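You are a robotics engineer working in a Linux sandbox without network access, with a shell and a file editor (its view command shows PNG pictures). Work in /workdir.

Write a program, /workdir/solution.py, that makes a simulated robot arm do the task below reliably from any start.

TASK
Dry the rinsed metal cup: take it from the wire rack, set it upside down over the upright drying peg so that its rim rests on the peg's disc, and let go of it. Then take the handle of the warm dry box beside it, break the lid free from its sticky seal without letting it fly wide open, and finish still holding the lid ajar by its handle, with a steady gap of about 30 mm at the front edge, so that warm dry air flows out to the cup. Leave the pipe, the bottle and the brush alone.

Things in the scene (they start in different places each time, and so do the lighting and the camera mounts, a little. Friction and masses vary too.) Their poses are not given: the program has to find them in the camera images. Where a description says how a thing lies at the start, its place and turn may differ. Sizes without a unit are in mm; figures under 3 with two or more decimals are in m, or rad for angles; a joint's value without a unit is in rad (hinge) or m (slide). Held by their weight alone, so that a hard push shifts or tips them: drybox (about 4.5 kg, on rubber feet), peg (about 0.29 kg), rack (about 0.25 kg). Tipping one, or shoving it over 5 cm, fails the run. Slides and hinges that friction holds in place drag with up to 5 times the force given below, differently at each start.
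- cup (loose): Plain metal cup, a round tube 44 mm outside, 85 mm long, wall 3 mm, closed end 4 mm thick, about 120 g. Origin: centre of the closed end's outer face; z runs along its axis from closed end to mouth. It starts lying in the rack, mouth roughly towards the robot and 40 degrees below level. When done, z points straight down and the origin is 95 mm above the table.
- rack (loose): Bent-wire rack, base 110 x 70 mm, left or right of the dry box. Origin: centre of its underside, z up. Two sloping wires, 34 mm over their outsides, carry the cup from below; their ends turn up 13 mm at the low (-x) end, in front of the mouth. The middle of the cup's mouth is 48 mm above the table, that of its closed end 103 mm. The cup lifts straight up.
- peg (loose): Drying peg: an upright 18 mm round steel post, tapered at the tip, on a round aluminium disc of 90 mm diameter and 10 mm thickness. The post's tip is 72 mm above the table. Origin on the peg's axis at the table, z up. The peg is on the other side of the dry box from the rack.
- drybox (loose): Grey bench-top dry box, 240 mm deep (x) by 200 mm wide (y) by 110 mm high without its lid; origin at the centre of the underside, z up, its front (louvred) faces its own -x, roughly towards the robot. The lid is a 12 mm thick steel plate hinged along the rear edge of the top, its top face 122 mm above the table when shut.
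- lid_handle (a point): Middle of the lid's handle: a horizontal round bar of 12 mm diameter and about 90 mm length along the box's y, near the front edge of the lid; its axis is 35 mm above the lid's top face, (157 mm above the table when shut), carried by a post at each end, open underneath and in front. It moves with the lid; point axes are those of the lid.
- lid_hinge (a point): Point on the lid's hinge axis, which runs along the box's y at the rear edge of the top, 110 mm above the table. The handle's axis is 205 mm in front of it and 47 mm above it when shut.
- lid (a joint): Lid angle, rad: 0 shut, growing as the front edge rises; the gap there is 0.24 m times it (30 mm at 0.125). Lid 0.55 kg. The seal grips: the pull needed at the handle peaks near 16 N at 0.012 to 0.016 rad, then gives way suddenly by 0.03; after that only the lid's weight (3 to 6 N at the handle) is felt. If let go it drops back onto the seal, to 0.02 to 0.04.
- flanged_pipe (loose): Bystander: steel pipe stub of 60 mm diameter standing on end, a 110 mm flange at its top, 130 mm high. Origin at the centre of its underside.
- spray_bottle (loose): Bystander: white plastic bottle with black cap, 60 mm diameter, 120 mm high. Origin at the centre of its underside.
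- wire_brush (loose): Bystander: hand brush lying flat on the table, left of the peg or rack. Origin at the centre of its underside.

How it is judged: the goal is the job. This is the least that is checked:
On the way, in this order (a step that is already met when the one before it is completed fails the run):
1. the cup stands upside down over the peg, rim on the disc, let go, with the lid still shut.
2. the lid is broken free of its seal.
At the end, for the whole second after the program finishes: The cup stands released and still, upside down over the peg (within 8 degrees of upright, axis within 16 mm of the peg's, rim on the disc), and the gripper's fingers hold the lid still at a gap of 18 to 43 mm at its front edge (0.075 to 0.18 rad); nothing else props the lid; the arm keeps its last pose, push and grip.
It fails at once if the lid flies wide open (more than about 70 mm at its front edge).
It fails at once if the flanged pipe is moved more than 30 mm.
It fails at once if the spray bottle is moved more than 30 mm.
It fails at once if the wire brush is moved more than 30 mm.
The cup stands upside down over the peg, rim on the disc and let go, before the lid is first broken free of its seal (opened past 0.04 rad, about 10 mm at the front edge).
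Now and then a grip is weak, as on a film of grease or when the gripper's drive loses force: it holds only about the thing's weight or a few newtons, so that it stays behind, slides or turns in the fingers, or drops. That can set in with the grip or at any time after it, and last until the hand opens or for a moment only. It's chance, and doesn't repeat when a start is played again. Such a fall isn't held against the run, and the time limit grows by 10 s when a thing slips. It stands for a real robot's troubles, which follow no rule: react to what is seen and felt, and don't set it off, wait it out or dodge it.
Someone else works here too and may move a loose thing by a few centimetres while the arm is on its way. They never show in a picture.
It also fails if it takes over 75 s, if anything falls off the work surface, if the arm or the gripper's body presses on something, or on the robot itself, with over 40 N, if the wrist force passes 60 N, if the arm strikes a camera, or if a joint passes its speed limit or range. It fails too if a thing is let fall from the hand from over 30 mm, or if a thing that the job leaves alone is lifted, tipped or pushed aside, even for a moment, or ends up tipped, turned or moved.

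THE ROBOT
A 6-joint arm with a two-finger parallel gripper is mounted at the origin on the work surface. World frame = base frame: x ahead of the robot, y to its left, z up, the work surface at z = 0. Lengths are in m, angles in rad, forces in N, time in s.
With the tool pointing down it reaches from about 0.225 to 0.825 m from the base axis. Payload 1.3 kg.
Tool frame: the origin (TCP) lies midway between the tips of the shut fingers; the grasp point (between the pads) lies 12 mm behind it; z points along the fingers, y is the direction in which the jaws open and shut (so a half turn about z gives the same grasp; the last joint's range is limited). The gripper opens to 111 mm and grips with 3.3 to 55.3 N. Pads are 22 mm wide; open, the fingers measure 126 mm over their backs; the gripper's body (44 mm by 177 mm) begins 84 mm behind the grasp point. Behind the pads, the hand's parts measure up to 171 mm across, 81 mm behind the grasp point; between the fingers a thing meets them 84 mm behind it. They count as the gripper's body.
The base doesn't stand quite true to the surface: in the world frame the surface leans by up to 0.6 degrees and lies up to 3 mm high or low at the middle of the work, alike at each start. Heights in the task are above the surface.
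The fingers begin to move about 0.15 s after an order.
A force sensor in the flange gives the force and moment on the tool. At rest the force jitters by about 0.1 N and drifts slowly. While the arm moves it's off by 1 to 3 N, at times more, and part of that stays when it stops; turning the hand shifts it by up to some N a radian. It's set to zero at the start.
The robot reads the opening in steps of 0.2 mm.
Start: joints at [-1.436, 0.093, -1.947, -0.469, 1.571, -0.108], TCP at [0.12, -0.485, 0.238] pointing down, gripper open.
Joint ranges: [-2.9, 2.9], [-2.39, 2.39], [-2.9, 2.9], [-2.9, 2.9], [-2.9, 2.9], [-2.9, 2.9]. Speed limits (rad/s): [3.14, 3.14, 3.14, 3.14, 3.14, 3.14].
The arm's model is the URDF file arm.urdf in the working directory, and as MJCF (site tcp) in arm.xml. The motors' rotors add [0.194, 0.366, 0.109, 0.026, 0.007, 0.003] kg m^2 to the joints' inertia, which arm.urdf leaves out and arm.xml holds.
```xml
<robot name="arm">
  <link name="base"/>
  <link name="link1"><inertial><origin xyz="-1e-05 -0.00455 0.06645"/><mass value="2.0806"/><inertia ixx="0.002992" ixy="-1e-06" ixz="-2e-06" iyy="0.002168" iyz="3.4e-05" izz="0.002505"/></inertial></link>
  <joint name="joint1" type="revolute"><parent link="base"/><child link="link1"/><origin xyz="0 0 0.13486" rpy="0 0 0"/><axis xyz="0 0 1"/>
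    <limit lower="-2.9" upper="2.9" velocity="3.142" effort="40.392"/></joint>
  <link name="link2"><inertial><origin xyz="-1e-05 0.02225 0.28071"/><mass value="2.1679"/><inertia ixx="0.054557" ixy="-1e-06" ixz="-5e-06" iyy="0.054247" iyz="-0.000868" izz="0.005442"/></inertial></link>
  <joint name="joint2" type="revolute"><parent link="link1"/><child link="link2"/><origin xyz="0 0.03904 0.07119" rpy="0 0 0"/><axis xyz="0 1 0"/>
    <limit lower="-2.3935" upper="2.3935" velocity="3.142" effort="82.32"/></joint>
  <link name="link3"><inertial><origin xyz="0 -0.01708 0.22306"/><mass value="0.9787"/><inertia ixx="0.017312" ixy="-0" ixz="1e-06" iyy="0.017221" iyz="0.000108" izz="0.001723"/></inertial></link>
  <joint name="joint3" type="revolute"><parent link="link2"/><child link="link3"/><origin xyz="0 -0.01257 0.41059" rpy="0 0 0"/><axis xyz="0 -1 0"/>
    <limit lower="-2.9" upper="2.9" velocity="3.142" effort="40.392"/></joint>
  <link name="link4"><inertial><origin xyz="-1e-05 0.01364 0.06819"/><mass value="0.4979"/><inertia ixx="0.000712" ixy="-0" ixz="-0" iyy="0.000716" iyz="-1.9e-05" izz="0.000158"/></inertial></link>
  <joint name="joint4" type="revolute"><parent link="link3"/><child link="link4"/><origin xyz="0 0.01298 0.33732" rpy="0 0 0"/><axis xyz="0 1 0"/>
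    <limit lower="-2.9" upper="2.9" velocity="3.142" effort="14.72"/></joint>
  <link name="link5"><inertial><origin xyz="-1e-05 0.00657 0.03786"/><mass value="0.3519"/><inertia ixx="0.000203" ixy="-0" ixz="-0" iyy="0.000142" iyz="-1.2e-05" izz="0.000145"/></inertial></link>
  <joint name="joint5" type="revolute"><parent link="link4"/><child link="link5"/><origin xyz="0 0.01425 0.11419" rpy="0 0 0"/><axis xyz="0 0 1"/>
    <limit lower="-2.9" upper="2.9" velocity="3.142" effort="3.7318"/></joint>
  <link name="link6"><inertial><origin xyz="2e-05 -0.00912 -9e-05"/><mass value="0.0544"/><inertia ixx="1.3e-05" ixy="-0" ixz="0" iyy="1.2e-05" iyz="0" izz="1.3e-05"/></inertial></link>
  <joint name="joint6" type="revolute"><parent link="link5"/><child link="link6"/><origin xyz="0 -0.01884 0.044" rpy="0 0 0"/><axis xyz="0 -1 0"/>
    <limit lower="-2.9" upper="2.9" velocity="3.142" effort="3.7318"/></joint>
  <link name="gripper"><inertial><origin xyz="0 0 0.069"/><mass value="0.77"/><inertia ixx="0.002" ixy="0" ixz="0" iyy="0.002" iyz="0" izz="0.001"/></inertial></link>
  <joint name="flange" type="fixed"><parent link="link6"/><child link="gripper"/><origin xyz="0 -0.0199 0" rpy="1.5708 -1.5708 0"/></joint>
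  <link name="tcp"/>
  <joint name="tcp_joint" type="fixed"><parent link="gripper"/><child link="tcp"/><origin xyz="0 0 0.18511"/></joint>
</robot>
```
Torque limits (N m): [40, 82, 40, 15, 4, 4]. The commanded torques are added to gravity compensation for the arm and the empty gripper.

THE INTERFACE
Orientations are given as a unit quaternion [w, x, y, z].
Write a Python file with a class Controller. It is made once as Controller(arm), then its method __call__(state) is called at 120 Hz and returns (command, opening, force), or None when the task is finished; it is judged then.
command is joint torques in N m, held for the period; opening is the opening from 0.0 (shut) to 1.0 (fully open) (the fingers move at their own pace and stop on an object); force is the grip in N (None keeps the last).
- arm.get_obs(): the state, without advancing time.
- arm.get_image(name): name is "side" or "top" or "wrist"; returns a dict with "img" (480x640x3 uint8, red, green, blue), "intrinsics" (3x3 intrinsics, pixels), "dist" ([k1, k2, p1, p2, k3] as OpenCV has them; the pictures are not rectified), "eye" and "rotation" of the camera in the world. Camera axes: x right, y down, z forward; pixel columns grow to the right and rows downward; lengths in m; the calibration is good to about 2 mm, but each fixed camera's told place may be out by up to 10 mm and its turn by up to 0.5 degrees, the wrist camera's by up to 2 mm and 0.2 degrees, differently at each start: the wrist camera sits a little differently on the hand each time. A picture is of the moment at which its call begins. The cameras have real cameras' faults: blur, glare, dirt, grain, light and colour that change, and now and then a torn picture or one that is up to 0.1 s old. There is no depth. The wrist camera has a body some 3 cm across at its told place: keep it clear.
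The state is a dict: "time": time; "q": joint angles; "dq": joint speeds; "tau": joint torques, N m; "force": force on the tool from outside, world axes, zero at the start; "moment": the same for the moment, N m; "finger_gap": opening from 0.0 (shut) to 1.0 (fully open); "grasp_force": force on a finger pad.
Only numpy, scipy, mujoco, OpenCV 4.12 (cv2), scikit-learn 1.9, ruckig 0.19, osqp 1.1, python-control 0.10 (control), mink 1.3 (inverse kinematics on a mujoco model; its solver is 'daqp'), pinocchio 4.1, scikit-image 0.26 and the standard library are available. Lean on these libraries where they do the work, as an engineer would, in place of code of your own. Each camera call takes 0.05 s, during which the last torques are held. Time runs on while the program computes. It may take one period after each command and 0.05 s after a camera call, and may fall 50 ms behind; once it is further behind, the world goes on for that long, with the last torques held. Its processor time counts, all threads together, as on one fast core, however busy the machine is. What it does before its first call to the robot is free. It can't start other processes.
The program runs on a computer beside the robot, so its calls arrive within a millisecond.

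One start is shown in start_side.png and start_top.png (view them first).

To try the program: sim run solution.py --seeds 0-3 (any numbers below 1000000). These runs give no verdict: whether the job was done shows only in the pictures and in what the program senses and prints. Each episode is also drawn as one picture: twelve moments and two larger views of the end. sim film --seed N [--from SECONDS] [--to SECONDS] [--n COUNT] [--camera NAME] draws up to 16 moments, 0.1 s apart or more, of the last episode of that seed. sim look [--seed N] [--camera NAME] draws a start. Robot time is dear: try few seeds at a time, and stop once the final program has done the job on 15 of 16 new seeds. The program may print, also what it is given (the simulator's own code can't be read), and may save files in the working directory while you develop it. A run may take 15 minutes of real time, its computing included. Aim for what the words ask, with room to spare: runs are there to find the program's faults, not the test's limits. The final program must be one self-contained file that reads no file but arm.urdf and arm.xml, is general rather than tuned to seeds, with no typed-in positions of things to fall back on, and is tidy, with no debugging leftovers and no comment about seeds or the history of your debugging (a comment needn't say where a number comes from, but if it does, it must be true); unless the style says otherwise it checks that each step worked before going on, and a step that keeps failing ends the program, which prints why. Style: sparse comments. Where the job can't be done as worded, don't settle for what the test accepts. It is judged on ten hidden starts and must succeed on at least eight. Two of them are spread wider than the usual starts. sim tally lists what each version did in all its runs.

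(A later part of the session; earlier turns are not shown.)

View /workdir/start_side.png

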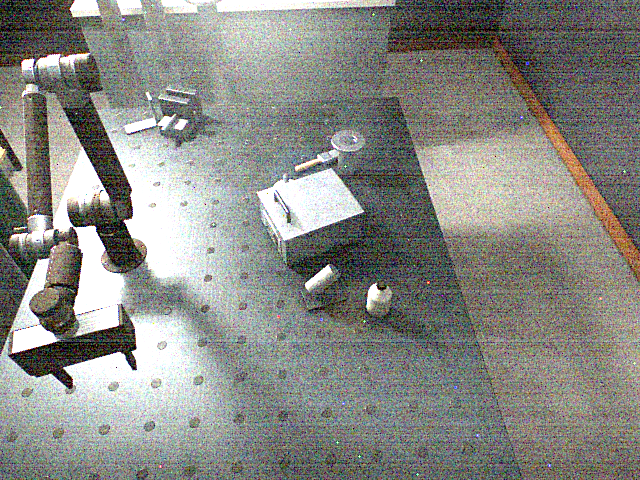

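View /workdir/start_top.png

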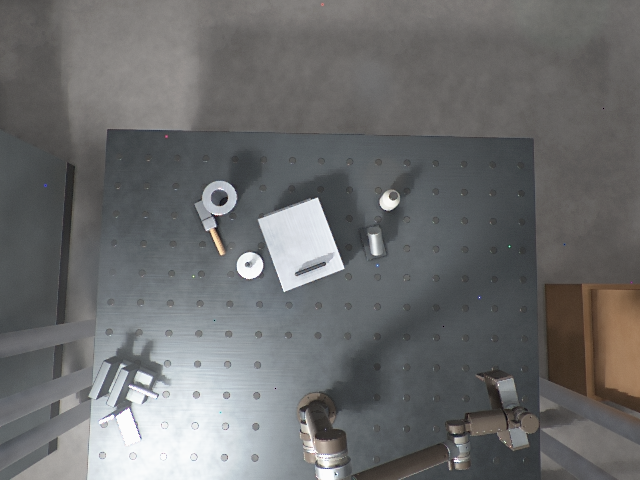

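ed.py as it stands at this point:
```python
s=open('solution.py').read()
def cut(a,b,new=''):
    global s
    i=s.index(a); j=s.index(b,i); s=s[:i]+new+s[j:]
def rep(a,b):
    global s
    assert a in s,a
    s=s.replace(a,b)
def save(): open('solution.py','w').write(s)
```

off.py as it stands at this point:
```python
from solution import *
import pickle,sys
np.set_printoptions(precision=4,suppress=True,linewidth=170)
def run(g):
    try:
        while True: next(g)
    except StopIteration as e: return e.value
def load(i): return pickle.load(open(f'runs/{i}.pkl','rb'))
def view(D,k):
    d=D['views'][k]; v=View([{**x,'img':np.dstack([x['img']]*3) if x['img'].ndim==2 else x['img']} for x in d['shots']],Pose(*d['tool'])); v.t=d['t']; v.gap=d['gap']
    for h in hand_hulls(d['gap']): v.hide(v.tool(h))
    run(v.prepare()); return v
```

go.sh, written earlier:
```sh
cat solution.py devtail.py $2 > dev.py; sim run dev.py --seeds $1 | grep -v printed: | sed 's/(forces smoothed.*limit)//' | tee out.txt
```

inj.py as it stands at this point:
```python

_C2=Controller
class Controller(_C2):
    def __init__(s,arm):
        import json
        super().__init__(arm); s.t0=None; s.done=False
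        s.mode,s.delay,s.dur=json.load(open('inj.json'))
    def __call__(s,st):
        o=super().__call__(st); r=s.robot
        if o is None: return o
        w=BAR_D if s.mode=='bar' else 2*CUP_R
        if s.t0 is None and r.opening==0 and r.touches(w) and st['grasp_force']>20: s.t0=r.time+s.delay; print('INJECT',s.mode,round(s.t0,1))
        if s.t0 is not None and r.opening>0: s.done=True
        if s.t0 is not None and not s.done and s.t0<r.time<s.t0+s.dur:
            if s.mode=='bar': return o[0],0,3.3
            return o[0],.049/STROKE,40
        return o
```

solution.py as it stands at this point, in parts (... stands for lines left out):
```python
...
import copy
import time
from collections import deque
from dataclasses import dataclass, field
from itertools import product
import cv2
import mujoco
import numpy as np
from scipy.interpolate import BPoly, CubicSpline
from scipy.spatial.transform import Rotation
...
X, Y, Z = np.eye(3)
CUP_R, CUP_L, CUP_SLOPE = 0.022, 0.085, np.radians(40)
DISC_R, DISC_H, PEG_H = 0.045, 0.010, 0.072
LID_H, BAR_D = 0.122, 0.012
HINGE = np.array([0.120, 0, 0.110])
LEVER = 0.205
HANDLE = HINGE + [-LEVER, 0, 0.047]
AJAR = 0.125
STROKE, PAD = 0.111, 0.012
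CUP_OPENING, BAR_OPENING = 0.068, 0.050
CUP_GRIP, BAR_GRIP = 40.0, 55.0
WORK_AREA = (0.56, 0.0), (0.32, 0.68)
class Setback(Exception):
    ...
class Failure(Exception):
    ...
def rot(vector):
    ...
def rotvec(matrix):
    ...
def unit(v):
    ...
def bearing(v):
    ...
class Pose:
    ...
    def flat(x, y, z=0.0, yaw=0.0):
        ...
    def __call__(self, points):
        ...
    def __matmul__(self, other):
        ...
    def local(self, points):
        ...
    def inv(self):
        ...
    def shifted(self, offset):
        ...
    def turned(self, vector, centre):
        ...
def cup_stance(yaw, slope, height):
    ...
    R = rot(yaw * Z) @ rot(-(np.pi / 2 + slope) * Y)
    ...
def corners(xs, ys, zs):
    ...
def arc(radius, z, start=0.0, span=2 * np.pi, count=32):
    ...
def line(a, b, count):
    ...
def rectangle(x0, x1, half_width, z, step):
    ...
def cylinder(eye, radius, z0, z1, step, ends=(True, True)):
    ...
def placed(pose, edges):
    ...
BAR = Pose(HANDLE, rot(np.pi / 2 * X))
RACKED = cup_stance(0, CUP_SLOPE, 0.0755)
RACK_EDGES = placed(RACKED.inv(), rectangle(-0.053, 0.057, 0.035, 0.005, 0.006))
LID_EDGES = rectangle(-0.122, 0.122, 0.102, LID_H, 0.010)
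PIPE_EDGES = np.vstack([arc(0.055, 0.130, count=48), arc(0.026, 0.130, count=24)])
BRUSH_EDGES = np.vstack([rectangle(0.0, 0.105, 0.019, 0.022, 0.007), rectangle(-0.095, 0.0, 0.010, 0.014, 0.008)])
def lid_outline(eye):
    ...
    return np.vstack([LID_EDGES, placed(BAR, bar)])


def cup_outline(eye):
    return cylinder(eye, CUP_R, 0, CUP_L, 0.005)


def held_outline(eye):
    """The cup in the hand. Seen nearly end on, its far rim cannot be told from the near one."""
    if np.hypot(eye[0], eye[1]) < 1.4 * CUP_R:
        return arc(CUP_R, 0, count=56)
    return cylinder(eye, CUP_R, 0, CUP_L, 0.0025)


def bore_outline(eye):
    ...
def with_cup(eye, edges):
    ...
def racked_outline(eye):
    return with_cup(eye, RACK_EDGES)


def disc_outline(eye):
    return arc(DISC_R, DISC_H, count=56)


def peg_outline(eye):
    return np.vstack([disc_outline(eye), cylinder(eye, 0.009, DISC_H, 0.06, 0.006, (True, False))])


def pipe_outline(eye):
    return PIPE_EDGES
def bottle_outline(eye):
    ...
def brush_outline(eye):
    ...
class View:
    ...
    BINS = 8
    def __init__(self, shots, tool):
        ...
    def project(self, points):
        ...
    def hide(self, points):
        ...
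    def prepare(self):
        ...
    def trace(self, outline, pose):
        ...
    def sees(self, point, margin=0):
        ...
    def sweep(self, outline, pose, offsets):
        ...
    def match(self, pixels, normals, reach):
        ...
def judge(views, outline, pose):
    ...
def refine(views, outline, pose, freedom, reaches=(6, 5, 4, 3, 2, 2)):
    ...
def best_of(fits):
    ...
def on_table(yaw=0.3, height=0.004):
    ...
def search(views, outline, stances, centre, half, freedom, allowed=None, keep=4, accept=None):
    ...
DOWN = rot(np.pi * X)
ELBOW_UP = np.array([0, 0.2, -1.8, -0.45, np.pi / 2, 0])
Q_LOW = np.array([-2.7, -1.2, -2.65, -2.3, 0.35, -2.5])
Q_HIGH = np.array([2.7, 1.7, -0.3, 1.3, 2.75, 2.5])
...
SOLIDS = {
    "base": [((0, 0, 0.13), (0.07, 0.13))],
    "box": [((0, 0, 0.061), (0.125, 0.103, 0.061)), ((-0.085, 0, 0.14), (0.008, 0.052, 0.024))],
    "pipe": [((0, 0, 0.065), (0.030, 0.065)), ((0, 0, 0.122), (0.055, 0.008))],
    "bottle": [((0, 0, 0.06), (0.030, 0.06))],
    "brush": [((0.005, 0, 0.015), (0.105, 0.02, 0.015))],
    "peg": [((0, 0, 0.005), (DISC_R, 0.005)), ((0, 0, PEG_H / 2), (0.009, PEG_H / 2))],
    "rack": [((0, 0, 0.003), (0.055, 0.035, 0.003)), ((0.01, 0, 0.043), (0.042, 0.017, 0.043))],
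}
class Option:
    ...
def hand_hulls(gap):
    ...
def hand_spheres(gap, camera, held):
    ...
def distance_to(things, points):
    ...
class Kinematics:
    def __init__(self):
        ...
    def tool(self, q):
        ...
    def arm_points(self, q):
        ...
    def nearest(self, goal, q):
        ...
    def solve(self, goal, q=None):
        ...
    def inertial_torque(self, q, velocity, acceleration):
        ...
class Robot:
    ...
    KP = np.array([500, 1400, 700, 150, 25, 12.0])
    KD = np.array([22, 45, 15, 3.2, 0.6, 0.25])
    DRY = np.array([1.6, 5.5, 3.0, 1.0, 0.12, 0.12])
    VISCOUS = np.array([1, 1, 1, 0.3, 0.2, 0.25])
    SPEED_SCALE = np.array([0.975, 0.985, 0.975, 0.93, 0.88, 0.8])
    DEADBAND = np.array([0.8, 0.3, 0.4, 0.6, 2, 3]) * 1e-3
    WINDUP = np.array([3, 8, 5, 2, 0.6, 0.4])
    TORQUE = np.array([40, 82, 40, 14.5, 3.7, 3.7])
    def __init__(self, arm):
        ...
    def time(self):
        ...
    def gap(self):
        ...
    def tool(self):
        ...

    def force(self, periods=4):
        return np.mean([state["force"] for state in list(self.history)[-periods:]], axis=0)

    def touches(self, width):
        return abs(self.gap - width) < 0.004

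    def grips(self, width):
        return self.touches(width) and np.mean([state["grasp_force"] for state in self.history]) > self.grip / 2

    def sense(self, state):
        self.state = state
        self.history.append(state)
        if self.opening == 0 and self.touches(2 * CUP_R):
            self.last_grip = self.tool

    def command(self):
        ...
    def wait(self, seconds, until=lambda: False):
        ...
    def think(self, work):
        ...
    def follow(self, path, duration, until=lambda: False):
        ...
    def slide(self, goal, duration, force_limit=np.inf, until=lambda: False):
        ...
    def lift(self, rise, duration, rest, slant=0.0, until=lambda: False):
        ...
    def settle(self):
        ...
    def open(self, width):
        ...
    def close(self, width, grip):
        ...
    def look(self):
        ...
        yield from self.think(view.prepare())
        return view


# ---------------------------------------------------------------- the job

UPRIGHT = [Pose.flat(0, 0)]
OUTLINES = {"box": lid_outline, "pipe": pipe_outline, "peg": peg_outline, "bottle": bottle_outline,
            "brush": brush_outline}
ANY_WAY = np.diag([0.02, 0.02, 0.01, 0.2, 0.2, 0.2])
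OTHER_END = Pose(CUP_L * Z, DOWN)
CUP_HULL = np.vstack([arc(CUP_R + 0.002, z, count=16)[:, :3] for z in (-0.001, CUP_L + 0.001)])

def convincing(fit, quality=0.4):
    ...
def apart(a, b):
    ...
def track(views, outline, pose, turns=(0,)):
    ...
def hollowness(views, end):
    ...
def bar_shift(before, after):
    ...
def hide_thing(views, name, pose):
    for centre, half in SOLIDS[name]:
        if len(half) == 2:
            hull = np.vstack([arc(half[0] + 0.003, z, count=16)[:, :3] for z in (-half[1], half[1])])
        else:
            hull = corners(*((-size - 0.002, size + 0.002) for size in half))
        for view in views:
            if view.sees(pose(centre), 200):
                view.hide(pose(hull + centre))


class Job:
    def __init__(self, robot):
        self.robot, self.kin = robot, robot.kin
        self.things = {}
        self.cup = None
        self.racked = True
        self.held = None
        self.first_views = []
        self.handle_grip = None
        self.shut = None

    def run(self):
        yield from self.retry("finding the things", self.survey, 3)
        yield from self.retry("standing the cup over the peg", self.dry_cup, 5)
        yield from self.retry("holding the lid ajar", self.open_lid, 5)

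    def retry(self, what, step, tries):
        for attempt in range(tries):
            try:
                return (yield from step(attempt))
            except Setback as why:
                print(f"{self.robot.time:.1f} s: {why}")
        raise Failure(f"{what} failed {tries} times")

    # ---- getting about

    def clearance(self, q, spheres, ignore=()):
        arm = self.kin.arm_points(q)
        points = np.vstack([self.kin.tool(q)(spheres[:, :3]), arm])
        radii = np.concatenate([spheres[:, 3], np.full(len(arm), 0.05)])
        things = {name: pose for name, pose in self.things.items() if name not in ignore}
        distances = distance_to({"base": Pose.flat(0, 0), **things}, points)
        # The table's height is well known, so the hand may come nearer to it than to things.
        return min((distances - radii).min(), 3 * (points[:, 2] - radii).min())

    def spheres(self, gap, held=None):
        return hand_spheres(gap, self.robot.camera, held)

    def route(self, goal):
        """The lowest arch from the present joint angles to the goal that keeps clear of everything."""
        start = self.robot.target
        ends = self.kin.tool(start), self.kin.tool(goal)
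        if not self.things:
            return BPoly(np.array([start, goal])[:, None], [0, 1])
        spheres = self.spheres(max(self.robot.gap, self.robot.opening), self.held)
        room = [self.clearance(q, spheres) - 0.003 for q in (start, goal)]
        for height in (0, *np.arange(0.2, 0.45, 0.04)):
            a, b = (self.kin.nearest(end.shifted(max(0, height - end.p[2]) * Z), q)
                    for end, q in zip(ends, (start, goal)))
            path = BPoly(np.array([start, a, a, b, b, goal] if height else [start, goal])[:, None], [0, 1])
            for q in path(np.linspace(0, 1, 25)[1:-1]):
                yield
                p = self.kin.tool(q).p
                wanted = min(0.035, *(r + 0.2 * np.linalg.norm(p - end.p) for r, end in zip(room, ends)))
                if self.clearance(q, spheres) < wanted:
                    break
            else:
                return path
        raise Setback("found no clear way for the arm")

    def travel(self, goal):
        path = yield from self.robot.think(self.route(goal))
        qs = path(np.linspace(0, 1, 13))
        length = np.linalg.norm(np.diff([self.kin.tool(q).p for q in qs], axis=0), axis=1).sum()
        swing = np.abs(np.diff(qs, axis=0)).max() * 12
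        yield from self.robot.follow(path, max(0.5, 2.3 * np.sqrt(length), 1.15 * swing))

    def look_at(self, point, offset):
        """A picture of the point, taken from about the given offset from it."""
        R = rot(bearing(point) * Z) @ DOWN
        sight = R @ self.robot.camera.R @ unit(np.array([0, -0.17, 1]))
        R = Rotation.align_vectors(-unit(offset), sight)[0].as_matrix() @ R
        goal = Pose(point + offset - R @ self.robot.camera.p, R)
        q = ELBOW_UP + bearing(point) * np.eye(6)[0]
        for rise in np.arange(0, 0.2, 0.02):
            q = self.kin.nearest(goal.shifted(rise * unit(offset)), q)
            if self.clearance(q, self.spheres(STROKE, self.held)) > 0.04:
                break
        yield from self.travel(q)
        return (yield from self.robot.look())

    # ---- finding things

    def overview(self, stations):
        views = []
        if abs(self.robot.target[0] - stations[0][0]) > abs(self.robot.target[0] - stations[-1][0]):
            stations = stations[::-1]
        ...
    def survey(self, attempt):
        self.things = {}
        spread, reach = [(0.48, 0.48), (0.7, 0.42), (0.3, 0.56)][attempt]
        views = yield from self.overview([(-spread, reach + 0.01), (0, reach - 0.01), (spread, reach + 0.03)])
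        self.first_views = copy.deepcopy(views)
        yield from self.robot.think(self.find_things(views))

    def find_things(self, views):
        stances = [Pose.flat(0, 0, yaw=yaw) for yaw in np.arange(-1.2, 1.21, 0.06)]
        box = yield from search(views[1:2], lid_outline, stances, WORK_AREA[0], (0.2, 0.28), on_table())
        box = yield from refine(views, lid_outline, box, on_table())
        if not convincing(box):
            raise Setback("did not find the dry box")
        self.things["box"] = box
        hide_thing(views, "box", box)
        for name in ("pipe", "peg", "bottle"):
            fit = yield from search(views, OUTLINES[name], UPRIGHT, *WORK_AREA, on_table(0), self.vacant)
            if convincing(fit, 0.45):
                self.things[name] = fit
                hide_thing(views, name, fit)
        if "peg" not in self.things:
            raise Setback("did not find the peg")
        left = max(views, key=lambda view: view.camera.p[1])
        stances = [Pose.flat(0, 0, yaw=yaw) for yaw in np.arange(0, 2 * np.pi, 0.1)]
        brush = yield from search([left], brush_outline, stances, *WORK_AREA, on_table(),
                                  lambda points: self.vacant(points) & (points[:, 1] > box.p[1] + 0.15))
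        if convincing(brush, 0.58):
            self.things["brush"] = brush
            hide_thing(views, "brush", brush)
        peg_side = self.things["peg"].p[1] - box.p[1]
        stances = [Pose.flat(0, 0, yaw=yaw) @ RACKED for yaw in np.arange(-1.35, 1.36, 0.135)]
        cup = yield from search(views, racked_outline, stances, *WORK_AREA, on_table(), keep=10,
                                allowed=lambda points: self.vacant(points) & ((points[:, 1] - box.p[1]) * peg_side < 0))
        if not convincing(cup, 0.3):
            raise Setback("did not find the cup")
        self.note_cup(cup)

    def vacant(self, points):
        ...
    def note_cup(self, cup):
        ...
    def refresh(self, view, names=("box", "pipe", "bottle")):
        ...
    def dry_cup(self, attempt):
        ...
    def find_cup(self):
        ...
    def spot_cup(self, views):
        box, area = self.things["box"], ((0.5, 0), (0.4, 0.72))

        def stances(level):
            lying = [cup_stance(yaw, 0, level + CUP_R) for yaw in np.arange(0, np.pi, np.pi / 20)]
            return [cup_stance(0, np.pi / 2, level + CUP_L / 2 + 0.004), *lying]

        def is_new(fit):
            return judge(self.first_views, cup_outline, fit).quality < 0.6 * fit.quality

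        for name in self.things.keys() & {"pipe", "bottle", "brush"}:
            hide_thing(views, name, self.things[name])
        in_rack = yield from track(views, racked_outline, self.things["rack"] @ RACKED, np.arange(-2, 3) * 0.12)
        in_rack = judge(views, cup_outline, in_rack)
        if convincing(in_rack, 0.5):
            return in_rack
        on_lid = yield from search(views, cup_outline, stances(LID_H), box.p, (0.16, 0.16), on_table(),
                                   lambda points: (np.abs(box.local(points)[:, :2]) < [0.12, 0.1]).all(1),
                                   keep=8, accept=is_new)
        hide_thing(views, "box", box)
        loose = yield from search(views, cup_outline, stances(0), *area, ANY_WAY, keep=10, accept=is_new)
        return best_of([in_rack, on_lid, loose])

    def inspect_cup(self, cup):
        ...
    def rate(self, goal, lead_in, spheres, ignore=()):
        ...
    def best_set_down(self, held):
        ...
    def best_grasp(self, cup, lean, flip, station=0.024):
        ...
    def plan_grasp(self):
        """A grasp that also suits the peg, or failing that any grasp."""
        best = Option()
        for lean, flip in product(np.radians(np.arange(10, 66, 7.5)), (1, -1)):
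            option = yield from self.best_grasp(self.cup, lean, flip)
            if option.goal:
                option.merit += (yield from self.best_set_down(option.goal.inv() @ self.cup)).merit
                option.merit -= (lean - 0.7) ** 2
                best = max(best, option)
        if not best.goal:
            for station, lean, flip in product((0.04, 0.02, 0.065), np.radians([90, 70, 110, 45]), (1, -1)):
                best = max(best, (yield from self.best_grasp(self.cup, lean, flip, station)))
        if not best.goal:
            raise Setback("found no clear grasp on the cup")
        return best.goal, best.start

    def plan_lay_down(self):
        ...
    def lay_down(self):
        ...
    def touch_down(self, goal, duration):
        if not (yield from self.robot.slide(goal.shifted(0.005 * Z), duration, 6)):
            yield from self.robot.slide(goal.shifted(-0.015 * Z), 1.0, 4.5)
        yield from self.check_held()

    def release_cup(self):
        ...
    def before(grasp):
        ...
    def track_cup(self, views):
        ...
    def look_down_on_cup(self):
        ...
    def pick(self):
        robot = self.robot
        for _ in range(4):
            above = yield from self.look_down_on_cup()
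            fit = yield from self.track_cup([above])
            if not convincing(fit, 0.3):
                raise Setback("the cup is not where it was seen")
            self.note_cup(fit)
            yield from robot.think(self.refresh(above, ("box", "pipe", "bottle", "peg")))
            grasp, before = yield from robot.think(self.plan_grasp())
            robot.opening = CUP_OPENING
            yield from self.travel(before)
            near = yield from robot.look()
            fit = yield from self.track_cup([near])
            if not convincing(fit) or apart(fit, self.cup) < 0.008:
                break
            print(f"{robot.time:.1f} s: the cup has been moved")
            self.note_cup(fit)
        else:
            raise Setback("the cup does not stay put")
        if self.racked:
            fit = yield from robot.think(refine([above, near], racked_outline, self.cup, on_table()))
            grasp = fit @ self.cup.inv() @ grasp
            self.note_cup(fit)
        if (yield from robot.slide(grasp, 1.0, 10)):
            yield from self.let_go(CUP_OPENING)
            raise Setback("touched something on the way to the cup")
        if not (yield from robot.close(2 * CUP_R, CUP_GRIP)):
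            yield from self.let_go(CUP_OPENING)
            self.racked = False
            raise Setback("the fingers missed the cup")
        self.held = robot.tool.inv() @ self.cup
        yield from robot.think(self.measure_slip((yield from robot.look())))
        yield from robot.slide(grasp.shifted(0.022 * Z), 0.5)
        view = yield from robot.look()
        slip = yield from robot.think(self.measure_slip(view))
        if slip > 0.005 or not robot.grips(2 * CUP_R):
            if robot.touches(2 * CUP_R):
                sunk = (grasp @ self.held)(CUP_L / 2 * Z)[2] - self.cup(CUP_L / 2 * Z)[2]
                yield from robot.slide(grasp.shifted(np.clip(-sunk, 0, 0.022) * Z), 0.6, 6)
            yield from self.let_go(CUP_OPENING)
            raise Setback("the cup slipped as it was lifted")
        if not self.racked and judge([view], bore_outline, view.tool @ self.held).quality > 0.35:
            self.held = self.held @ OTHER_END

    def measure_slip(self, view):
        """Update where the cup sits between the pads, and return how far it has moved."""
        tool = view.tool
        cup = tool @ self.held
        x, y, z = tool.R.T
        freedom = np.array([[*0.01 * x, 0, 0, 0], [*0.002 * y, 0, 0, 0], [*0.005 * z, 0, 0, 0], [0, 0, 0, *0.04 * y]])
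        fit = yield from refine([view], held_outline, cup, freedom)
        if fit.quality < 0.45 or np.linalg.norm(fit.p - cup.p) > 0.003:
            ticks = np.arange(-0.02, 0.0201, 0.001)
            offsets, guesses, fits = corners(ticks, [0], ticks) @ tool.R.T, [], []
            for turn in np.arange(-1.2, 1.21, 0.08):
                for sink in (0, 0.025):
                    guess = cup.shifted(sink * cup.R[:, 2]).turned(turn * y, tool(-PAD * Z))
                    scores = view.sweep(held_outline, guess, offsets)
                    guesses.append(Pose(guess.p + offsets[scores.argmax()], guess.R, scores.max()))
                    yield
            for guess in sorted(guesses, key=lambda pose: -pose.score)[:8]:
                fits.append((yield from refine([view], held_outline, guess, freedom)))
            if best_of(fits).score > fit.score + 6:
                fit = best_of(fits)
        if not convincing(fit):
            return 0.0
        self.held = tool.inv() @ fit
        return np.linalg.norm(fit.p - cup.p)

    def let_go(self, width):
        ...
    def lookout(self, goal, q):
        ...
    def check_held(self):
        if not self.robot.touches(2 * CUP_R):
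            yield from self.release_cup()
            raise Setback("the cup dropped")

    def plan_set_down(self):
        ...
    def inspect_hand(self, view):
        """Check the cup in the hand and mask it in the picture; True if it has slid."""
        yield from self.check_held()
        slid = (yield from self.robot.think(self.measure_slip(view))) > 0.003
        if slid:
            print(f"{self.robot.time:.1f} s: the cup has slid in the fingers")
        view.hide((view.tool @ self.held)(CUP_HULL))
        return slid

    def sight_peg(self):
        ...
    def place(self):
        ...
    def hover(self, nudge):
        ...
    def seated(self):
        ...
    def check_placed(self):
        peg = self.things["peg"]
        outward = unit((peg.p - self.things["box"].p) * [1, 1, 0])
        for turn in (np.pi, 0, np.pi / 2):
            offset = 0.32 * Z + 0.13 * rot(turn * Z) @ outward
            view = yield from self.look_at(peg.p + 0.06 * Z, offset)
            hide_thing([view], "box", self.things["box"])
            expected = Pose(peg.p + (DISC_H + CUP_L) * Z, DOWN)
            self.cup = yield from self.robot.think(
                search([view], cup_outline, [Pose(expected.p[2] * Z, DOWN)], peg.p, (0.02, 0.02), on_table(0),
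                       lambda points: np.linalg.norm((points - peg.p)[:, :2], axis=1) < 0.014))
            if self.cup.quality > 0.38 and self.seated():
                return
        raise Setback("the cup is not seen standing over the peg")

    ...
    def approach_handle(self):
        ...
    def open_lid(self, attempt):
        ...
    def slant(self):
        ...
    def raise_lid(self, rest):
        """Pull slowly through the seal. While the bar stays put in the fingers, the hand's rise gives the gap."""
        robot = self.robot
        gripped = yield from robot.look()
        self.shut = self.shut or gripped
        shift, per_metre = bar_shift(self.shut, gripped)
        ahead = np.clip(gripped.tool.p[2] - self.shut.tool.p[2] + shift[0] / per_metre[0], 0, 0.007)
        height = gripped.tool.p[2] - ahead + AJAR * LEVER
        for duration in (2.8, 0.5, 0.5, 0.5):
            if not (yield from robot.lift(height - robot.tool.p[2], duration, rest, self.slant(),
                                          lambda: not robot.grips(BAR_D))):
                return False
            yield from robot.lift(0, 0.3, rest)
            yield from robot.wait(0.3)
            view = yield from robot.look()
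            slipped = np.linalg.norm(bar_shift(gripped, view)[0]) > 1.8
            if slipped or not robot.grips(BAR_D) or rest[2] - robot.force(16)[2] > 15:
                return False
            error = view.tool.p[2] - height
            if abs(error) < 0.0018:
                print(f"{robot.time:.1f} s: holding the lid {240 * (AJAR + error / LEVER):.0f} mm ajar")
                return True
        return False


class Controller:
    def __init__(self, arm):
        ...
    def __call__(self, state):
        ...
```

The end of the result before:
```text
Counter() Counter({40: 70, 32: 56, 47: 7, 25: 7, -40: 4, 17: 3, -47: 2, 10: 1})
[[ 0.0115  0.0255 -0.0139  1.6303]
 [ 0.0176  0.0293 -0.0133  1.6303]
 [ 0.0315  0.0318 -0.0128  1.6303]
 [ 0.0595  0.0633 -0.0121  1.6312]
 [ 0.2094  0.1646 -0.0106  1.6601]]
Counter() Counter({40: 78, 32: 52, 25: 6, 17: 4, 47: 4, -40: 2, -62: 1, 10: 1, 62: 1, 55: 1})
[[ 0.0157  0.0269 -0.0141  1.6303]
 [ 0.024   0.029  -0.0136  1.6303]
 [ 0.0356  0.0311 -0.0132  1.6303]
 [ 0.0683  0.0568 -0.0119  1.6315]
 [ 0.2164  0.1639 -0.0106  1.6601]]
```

```bash
cd /workdir; python - <<'E'
from ed import *
cut("        spread, reach = [","        stances = [Pose.flat(0, 0, yaw=yaw) for yaw in np.arange(-1.2",'''        spread, reach = [(0.48, 0.48), (0.55, 0.58), (0.7, 0.38)][attempt]
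        self.first_views += yield from self.overview([(-spread, reach + 0.01), (0, 0.47), (spread, reach + 0.03)])
        yield from self.robot.think(self.find_things(copy.deepcopy(self.first_views)))
        if not attempt and not self.things.keys() >= {"pipe", "bottle"}:
            raise Setback("did not see both the pipe and the bottle")

    def find_things(self, views):
''')
rep("search(views[1:2], lid_outline","search(views[-2:-1], lid_outline")
rep("grasp.shifted(0.022 * Z), 0.5","grasp.shifted(0.027 * Z), 0.6"); rep("np.clip(-sunk, 0, 0.022)","np.clip(-sunk, 0, 0.027)")
rep("option.merit -= (lean - 0.7) ** 2","option.merit -= (lean - 0.7) ** 2 + 0.3 * (flip < 0)")
cut("        for duration in (2.8","            error = view.tool",'''        # The first stage is shorter than the fingers' bite, so a slip is seen before they come off the bar.
        for goal, duration in [(gripped.tool.p[2] + 0.011, 1.6), (height, 1.2)] + 3 * [(height, 0.5)]:
            if not (yield from robot.lift(goal - robot.tool.p[2], duration, rest, self.slant(),
                                          lambda: not robot.grips(BAR_D))):
                return False
            yield from robot.lift(0, 0.3, rest)
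            yield from robot.wait(0.2)
            view = yield from robot.look()
            if np.linalg.norm(bar_shift(gripped, view)[0]) > 1.8 or not robot.grips(BAR_D):
                return False
''')
rep("if abs(error) < 0.0018:","if abs(error) < 0.0018 and rest[2] - robot.force(16)[2] < 15:")
save()
E
python - <<'E'
from off import *
import glob,os
Q=[];B=[]
for f in glob.glob('runs/*.pkl'):
    D=load(os.path.basename(f)[:-4]); p=[f for f in D['fits'] if f['o']=='peg_outline'][0]['p']
    for k in (0,1,2):
        v=view(D,k)
        if v.sees(p,-40): Q.append(run(search([v],cup_outline,[Pose((p[2]+.095)*Z,DOWN)],p,(.02,.02),on_table(0),lambda P:np.linalg.norm((P-p)[:,:2],axis=1)<.014)).quality)
    for h in D['fits']:
        if h['o']=='held_outline' and h['q']>.6: B.append(judge([view(D,max(h['px']))],bore_outline,Pose(h['p'],h['R'])).quality)
print('empty peg',np.sort(Q)[-6:],'closed-end bore',np.sort(B)[-6:])
E
sed 's/+ 0.3 \* (flip < 0)/- 3 * (flip < 0)/' solution.py | cat - devtail.py > dev.py; sim run dev.py --seeds 0 | grep -v printed
echo '["cup",1.3,0.08]' > inj.json; bash go.sh 34 inj.py
cat > inj2.py <<'E'

_h2=hollowness
def hollowness(v,e): return -_h2(v,e)
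E
cat inj.py inj2.py > inj3.py; echo '["cup",4.9,0.5]' > inj.json; bash go.sh 35 inj3.py
sed 's/return o\[0\],0,3.3/st["grasp_force"]=55.; return o[0],0,3.3/' inj.py > inj4.py; echo '["bar",0.1,20]' > inj.json; bash go.sh 29 inj4.py
```

```text
empty peg [0.3183 0.3258 0.3275 0.3278 0.356  0.366 ] closed-end bore [0.1085 0.1135 0.1149 0.1338 0.1379 0.271 ]
seed 0: ran (38.97 s)
  peaks (forces smoothed over 0.04 s; joint_speed as a share of its limit): {'wrist_N': 11.59, 'joint_speed': 0.54}
    37.7 s: holding the lid 31 mm ajar
    ID 14129
seed 0 drawn, picture: /workdir/pics/film_43_0.png
1 run
seed 34: stopped at 75.00 s: out of time (75.0 s)
  peaks : {'wrist_N': 8.36, 'joint_speed': 0.55}
    INJECT cup 14.4
    19.2 s: the cup dropped
    hollow [0.3594 0.2807 0.0234] 0.1951436
    hollow [0.2905 0.2311 0.0264] 0.7439472
    43.5 s: laying the cup down for a better grip
    ID 92670
seed 34 drawn, picture: /workdir/pics/film_44_34.png
1 run
seed 35: ran (66.22 s, 0.25 s of it while the program computed)
  peaks : {'wrist_N': 12.79, 'joint_speed': 0.56}; upsets: ['peg was moved 22 mm at 15.3 s']
    INJECT cup 17.3
    17.2 s: the peg has been moved
    19.9 s: the cup dropped
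    hollow [0.4644 0.307  0.0255] 0.073438905
    hollow [0.4587 0.2223 0.0219] 0.12102916
    31.1 s: laying the cup down for a better grip
    64.9 s: holding the lid 31 mm ajar
    ID 59944
seed 35 drawn, picture: /workdir/pics/film_45_35.png
1 run
seed 29: ran (43.13 s, 0.1 s of it while the program computed)
  peaks : {'wrist_N': 12.25, 'joint_speed': 0.55}
    INJECT bar 29.7
    34.5 s: the lid is not held ajar; the handle may have slipped
    41.8 s: holding the lid 31 mm ajar
    ID 90094
seed 29 drawn, picture: /workdir/pics/film_46_29.png
1 run
```

```bash
cd /workdir; python show.py 92670 5 16
```

View /workdir/m.png

```text
5.9 search lid_outline [1] [ 0.5254 -0.0114  0.0006] [0. 0. 1.] yaw 0.044 s 88 q 0.92
5.9 refine lid_outline [0, 1, 2] [ 0.5254 -0.0117  0.0013] [0. 0. 1.] yaw 0.044 s 205 q 0.93
6.0 search pipe_outline [0, 1, 2] [ 0.631   0.316  -0.0006] [0. 0. 1.] yaw -0.000 s 83 q 0.90
6.1 search peg_outline [0, 1, 2] [0.439  0.3295 0.0014] [0. 0. 1.] yaw -0.000 s 71 q 0.79
6.3 search bottle_outline [0, 1, 2] [ 0.6024 -0.4709  0.0022] [0. 0. 1.] yaw -0.000 s 47 q 0.71
7.0 search brush_outline [2] [0.5015 0.5059 0.0002] [0. 0. 1.] yaw -0.731 s 42 q 0.76
7.9 search racked_outline [0, 1, 2] [ 0.537  -0.2749  0.1046] [-0.7617 -0.0816 -0.6428] yaw 0.107 s 101 q 0.61
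10.0 track racked_outline [3] [ 0.5372 -0.2743  0.1042] [-0.7618 -0.0804 -0.6428] yaw 0.105 s 56 q 0.65
10.0 track lid_outline [3] [ 0.5254 -0.0118  0.0013] [0. 0. 1.] yaw 0.036 s 11 q 0.71
11.7 track racked_outline [4] [ 0.537  -0.2742  0.1034] [-0.7612 -0.0859 -0.6428] yaw 0.112 s 50 q 0.73
11.7 refine racked_outline [3, 4] [ 0.5368 -0.2741  0.1024] [-0.7614 -0.0838 -0.6428] yaw 0.110 s 108 q 0.71
13.6 refine held_outline [5] [ 0.5361 -0.274   0.1015] [-0.7603 -0.0836 -0.6442] yaw 0.110 s 20 q 0.68
14.5 refine held_outline [6] [ 0.5343 -0.2731  0.1259] [-0.7625 -0.0806 -0.642 ] yaw 0.109 s 20 q 0.69
21.3 track racked_outline [8] [ 0.5361 -0.273   0.1022] [-0.7618 -0.0809 -0.6428] yaw 0.106 s 21 q 0.36
21.4 search cup_outline [8] [ 0.5025 -0.1     0.1438] [-0.9994 -0.0347  0.    ] yaw 0.035 s 15 q 0.50
21.7 search cup_outline [8] [ 0.5541 -0.2602  0.0216] [-0.9955 -0.0923 -0.0238] yaw 0.092 s 19 q 0.47
23.6 track cup_outline [9] [ 0.5275 -0.2635  0.0216] [-0.9952 -0.0945 -0.0238] yaw 0.095 s 17 q 0.40
27.0 track cup_outline [10] [ 0.556  -0.2594  0.0216] [-0.9939 -0.108  -0.0238] yaw 0.108 s 15 q 0.37
27.0 refine cup_outline [9, 10] [ 0.5573 -0.2606  0.0315] [-0.9911 -0.0908 -0.097 ] yaw 0.091 s 28 q 0.38
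31.8 track racked_outline [11, 12, 13] [ 0.536  -0.2765  0.1023] [-0.7629 -0.0698 -0.6428] yaw 0.091 s 27 q 0.31
32.0 search cup_outline [11, 12, 13] [0. 0. 0.] [0. 0. 1.] yaw -0.000 s -inf q 0.00
33.9 search cup_outline [11, 12, 13] [0.3597 0.2807 0.0233] [-0.8    -0.5951  0.0768] yaw 0.640 s 37 q 0.54
35.3 track cup_outline [14] [0.3598 0.2813 0.0231] [-0.8067 -0.5859  0.0768] yaw 0.628 s 44 q 0.74
37.4 track cup_outline [15] [0.3595 0.2798 0.0231] [-0.8303 -0.552   0.0768] yaw 0.587 s 16 q 0.76
37.4 refine cup_outline [14, 15] [0.3594 0.2807 0.0234] [-0.8113 -0.5835  0.0357] yaw 0.623 s 64 q 0.82
38.9 track cup_outline [16] [0.3593 0.2807 0.0235] [-0.811  -0.584   0.0357] yaw 0.624 s 44 q 0.83
38.9 track peg_outline [16] [0.4396 0.3299 0.0015] [0. 0. 1.] yaw -0.000 s 33 q 0.78
40.6 track cup_outline [17] [0.3589 0.2805 0.0232] [-0.811  -0.5839  0.0357] yaw 0.624 s 43 q 0.78
42.4 refine held_outline [18] [0.3549 0.2791 0.0219] [-0.8105 -0.5837  0.0493] yaw 0.624 s 32 q 0.71
43.4 refine held_outline [19] [0.357  0.2811 0.0504] [-0.8114 -0.5839  0.0239] yaw 0.624 s 38 q 0.79
52.0 track cup_outline [20] [0.3387 0.2299 0.0258] [-0.8687  0.4952 -0.0141] yaw -0.518 s 42 q 0.81
53.5 track cup_outline [21] [0.3388 0.2307 0.0258] [-0.8657  0.5003 -0.0141] yaw -0.524 s 24 q 0.55
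55.4 refine held_outline [22] [0.3368 0.2328 0.0241] [-0.8684  0.4955  0.0182] yaw -0.519 s 34 q 0.69
56.3 refine held_outline [23] [0.3368 0.2322 0.0511] [-0.8686  0.4953  0.0168] yaw -0.518 s 37 q 0.71
59.9 refine held_outline [24] [0.3567 0.3515 0.1985] [ 0.0103  0.0016 -0.9999] yaw -0.264 s 40 q 0.79
59.9 track peg_outline [24] [0.4387 0.33   0.0014] [0. 0. 1.] yaw -0.000 s 6 q 0.61
61.6 refine held_outline [25] [0.3868 0.3199 0.2569] [-0.5397 -0.403  -0.7391] yaw 0.651 s 44 q 0.82
61.6 track peg_outline [25] [0.4395 0.3296 0.0015] [0. 0. 1.] yaw -0.000 s 43 q 0.89
61.6 track lid_outline [25] [0.5393 0.062  0.0013] [0. 0. 1.] yaw 0.056 s 13 q 0.52
61.6 track pipe_outline [25] [ 0.6333  0.3162 -0.0006] [0. 0. 1.] yaw -0.000 s 7 q 0.63
63.2 refine held_outline [26] [0.4395 0.3299 0.1819] [ 0.0041  0.0077 -1.    ] yaw -0.265 s 35 q 0.70
63.2 track disc_outline [26] [0.438  0.3305 0.0015] [0. 0. 1.] yaw -0.000 s 5 q 0.54
68.1 search cup_outline [27] [0.4411 0.3281 0.0951] [ 0. -0. -1.] yaw -3.142 s 29 q 0.67
69.6 track lid_outline [28] [ 0.5262 -0.0109  0.0014] [0. 0. 1.] yaw 0.046 s 70 q 0.91
71.6 track lid_outline [29] [ 0.527  -0.0101  0.0009] [0. 0. 1.] yaw 0.049 s 60 q 0.88
71.6 refine lid_outline [28, 29] [ 0.5266 -0.0104  0.0015] [0. 0. 1.] yaw 0.048 s 128 q 0.90
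```

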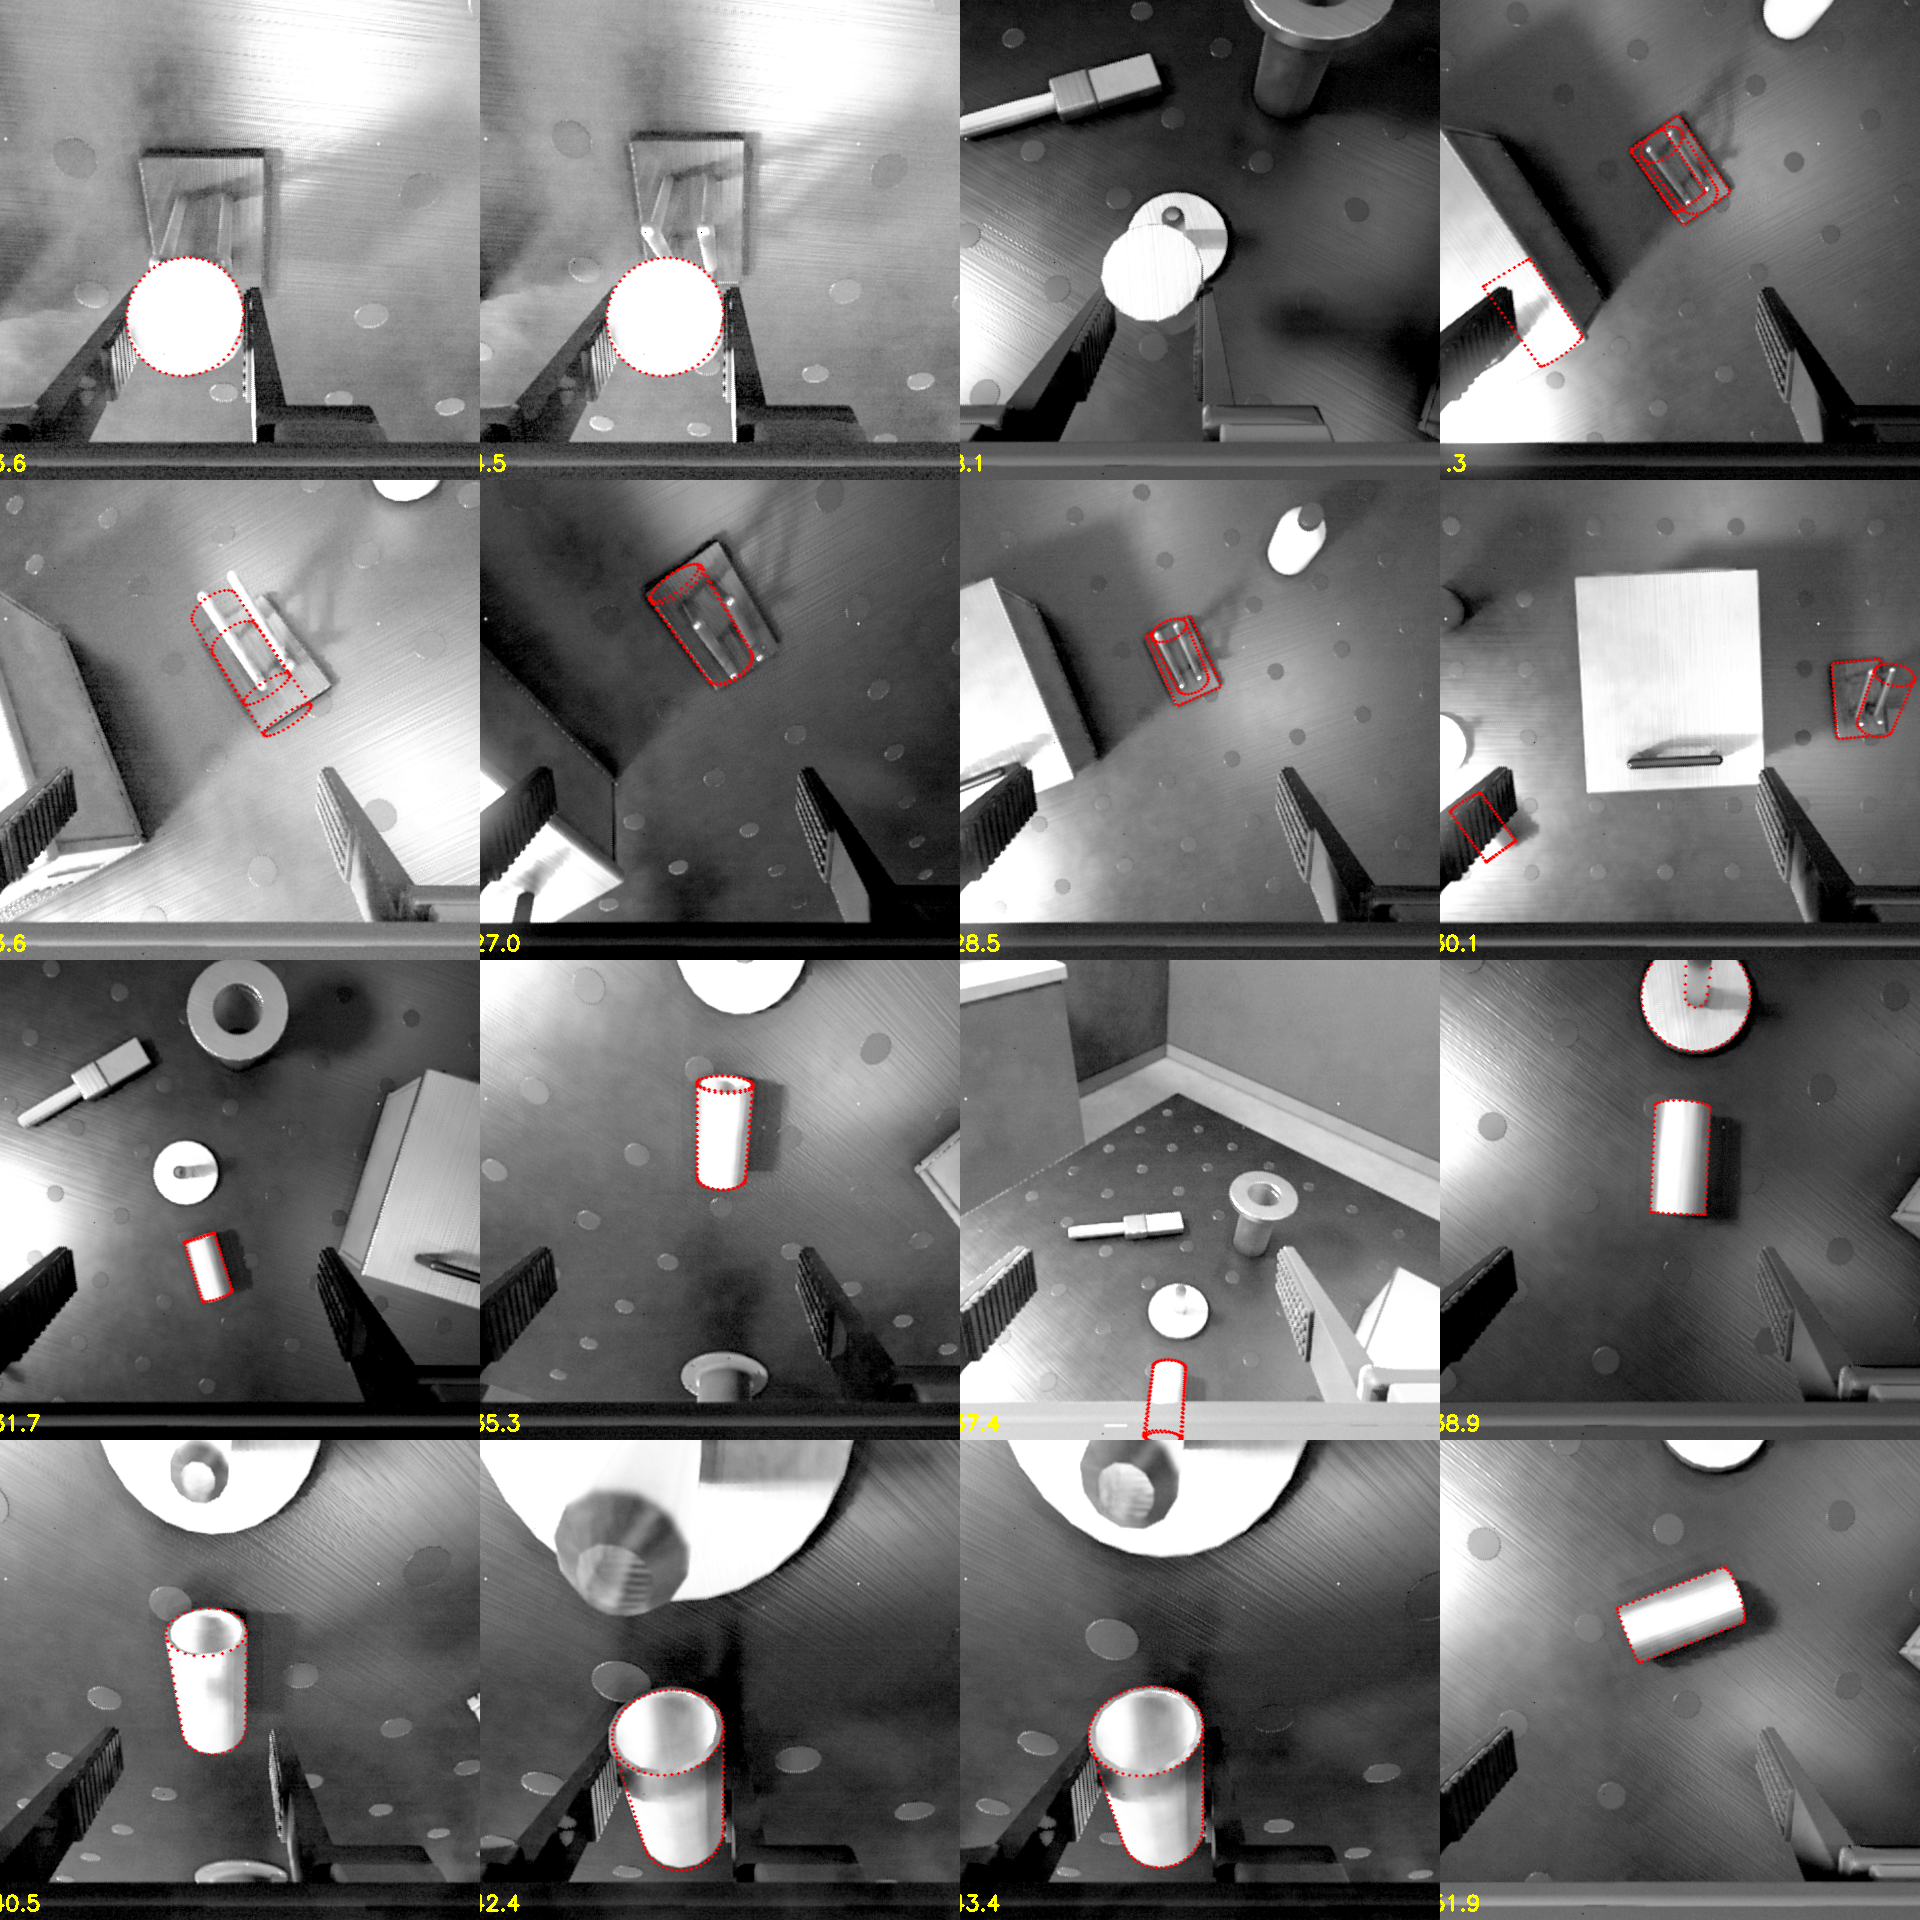

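```bash
cd /workdir; python - <<'E'
from ed import *
rep('''    def grips(self''','''    def empty(self):
        return self.gap < 0.005

    def grips(self''')
rep("if self.opening == 0 and self.touches(2 * CUP_R):","if self.opening == 0 and not self.empty():")
rep("if not self.robot.touches(2 * CUP_R):","if self.robot.empty():")
rep("            if robot.touches(2 * CUP_R):\n","            if not robot.empty():\n")
rep("        yield from self.check_held()\n\n    def release_cup","        yield from self.check_held()\n\n    def release_cup")
cut("        R = rot(bearing(point) * Z) @ DOWN","    # ---- finding things",'''        yield from self.travel((yield from self.robot.think(self.viewpoint(point, offset))))
        return (yield from self.robot.look())

    def viewpoint(self, point, offset):
        camera, spheres = self.robot.camera, self.spheres(STROKE, self.held)
        easy = 0.55 * unit(point * [1, 1, 0]) + 0.5 * Z
        for share, turn in product(np.linspace(0, 1, 11), (0, -0.8, 0.8, -1.6, 1.6)):
            eye = (1 - share) * (point + offset) + share * easy
            R = rot((bearing(point) + turn) * Z) @ DOWN
            R = Rotation.align_vectors(point - eye, R @ camera.R @ [0, -0.17, 1])[0].as_matrix() @ R
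            q = self.kin.solve(Pose(eye - R @ camera.p, R))
            if q is not None and self.clearance(q, spheres) > 0.04:
                return q
            yield
        raise Setback("found no place to look from")

''')
rep('''        loose = yield from search(views, cup_outline, stances(0), *area, ANY_WAY, keep=10, accept=is_new)''','''        loose = yield from search(views, cup_outline, stances(0), *area, ANY_WAY,
                                  lambda points: distance_to({"rack": self.things["rack"]}, points) > 0.005,
                                  keep=10, accept=is_new)''')
rep("self.cup.quality > 0.38","self.cup.quality > 0.43")
save()
E
sed -i 's/range(150)/range(60)/' stress.py; OPENBLAS_NUM_THREADS=1 python stress.py 3
echo '["cup",1.3,0.08]' > inj.json; bash go.sh 34 inj.py; python show.py $(grep -oP 'ID \K\d+' out.txt) 5 8 | tail -n +12;  echo '["cup",2.9,0.5]' > inj.json; bash go.sh 36 inj.py; echo '["cup",0.75,0.5]' > inj.json; bash go.sh 37 inj.py
```

```text
Counter() Counter({40: 30, 32: 17, 47: 7, 25: 5, 55: 1})
[[ 0.0091  0.0292 -0.014   1.6298]
 [ 0.0234  0.0303 -0.0136  1.6303]
 [ 0.0338  0.0318 -0.013   1.6303]
 [ 0.0644  0.0646 -0.012   1.6318]
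 [ 0.1455  0.1639 -0.0106  1.6601]]
seed 34: ran (36.51 s, 0.45 s of it while the program computed)
  peaks : {'wrist_N': 11.88, 'joint_speed': 0.54}
    INJECT cup 14.5
    18.2 s: the cup has slid in the fingers
    35.2 s: holding the lid 31 mm ajar
    ID 92670
seed 34 drawn, picture: /workdir/pics/film_47_34.png
1 run
13.7 refine held_outline [5] [ 0.5361 -0.274   0.1014] [-0.7603 -0.0841 -0.6441] yaw 0.110 s 20 q 0.70
14.6 refine held_outline [6] [ 0.5344 -0.2731  0.126 ] [-0.7626 -0.083  -0.6415] yaw 0.113 s 20 q 0.68
18.2 refine held_outline [7] [0.3845 0.2987 0.1749] [-0.0316 -0.0209 -0.9993] yaw 0.521 s 33 q 0.67
18.2 track peg_outline [7] [0.4391 0.3294 0.0014] [0. 0. 1.] yaw -0.000 s 26 q 0.85
18.2 track pipe_outline [7] [ 0.6323  0.3164 -0.0004] [0. 0. 1.] yaw -0.000 s 12 q 0.71
19.6 refine held_outline [8] [0.4396 0.3287 0.1822] [ 0.0029  0.005  -1.    ] yaw 0.521 s 47 q 0.85
19.6 track disc_outline [8] [0.4393 0.3301 0.0014] [0. 0. 1.] yaw -0.000 s 12 q 0.74
24.4 search cup_outline [9] [0.4405 0.3307 0.0952] [ 0. -0. -1.] yaw -3.142 s 30 q 0.69
25.9 track lid_outline [10] [ 0.5262 -0.0109  0.0014] [0. 0. 1.] yaw 0.046 s 70 q 0.91
27.9 track lid_outline [11] [ 0.527  -0.0101  0.0009] [0. 0. 1.] yaw 0.049 s 60 q 0.87
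27.9 refine lid_outline [10, 11] [ 0.5266 -0.0104  0.0015] [0. 0. 1.] yaw 0.048 s 127 q 0.90
seed 36: stopped at 75.00 s: out of time (75.0 s, 0.35 s of it while the program computed)
  peaks : {'wrist_N': 9.13, 'joint_speed': 0.54}
    INJECT cup 15.1
    18.2 s: the cup dropped
    hollow [0.2187 0.0198 0.0234] 9.714438e-05
    hollow [ 0.1757 -0.0535  0.0233] 0.07435676
    46.9 s: laying the cup down for a better grip
    ID 73884
seed 36 drawn, picture: /workdir/pics/film_48_36.png
1 run
seed 37: ran (44.8 s, 0.2 s of it while the program computed)
  peaks : {'wrist_N': 12.63, 'joint_speed': 0.57}
    INJECT cup 13.6
    16.0 s: the cup slipped as it was lifted
    43.5 s: holding the lid 30 mm ajar
    ID 65565
seed 37 drawn, picture: /workdir/pics/film_49_37.png
1 run
```

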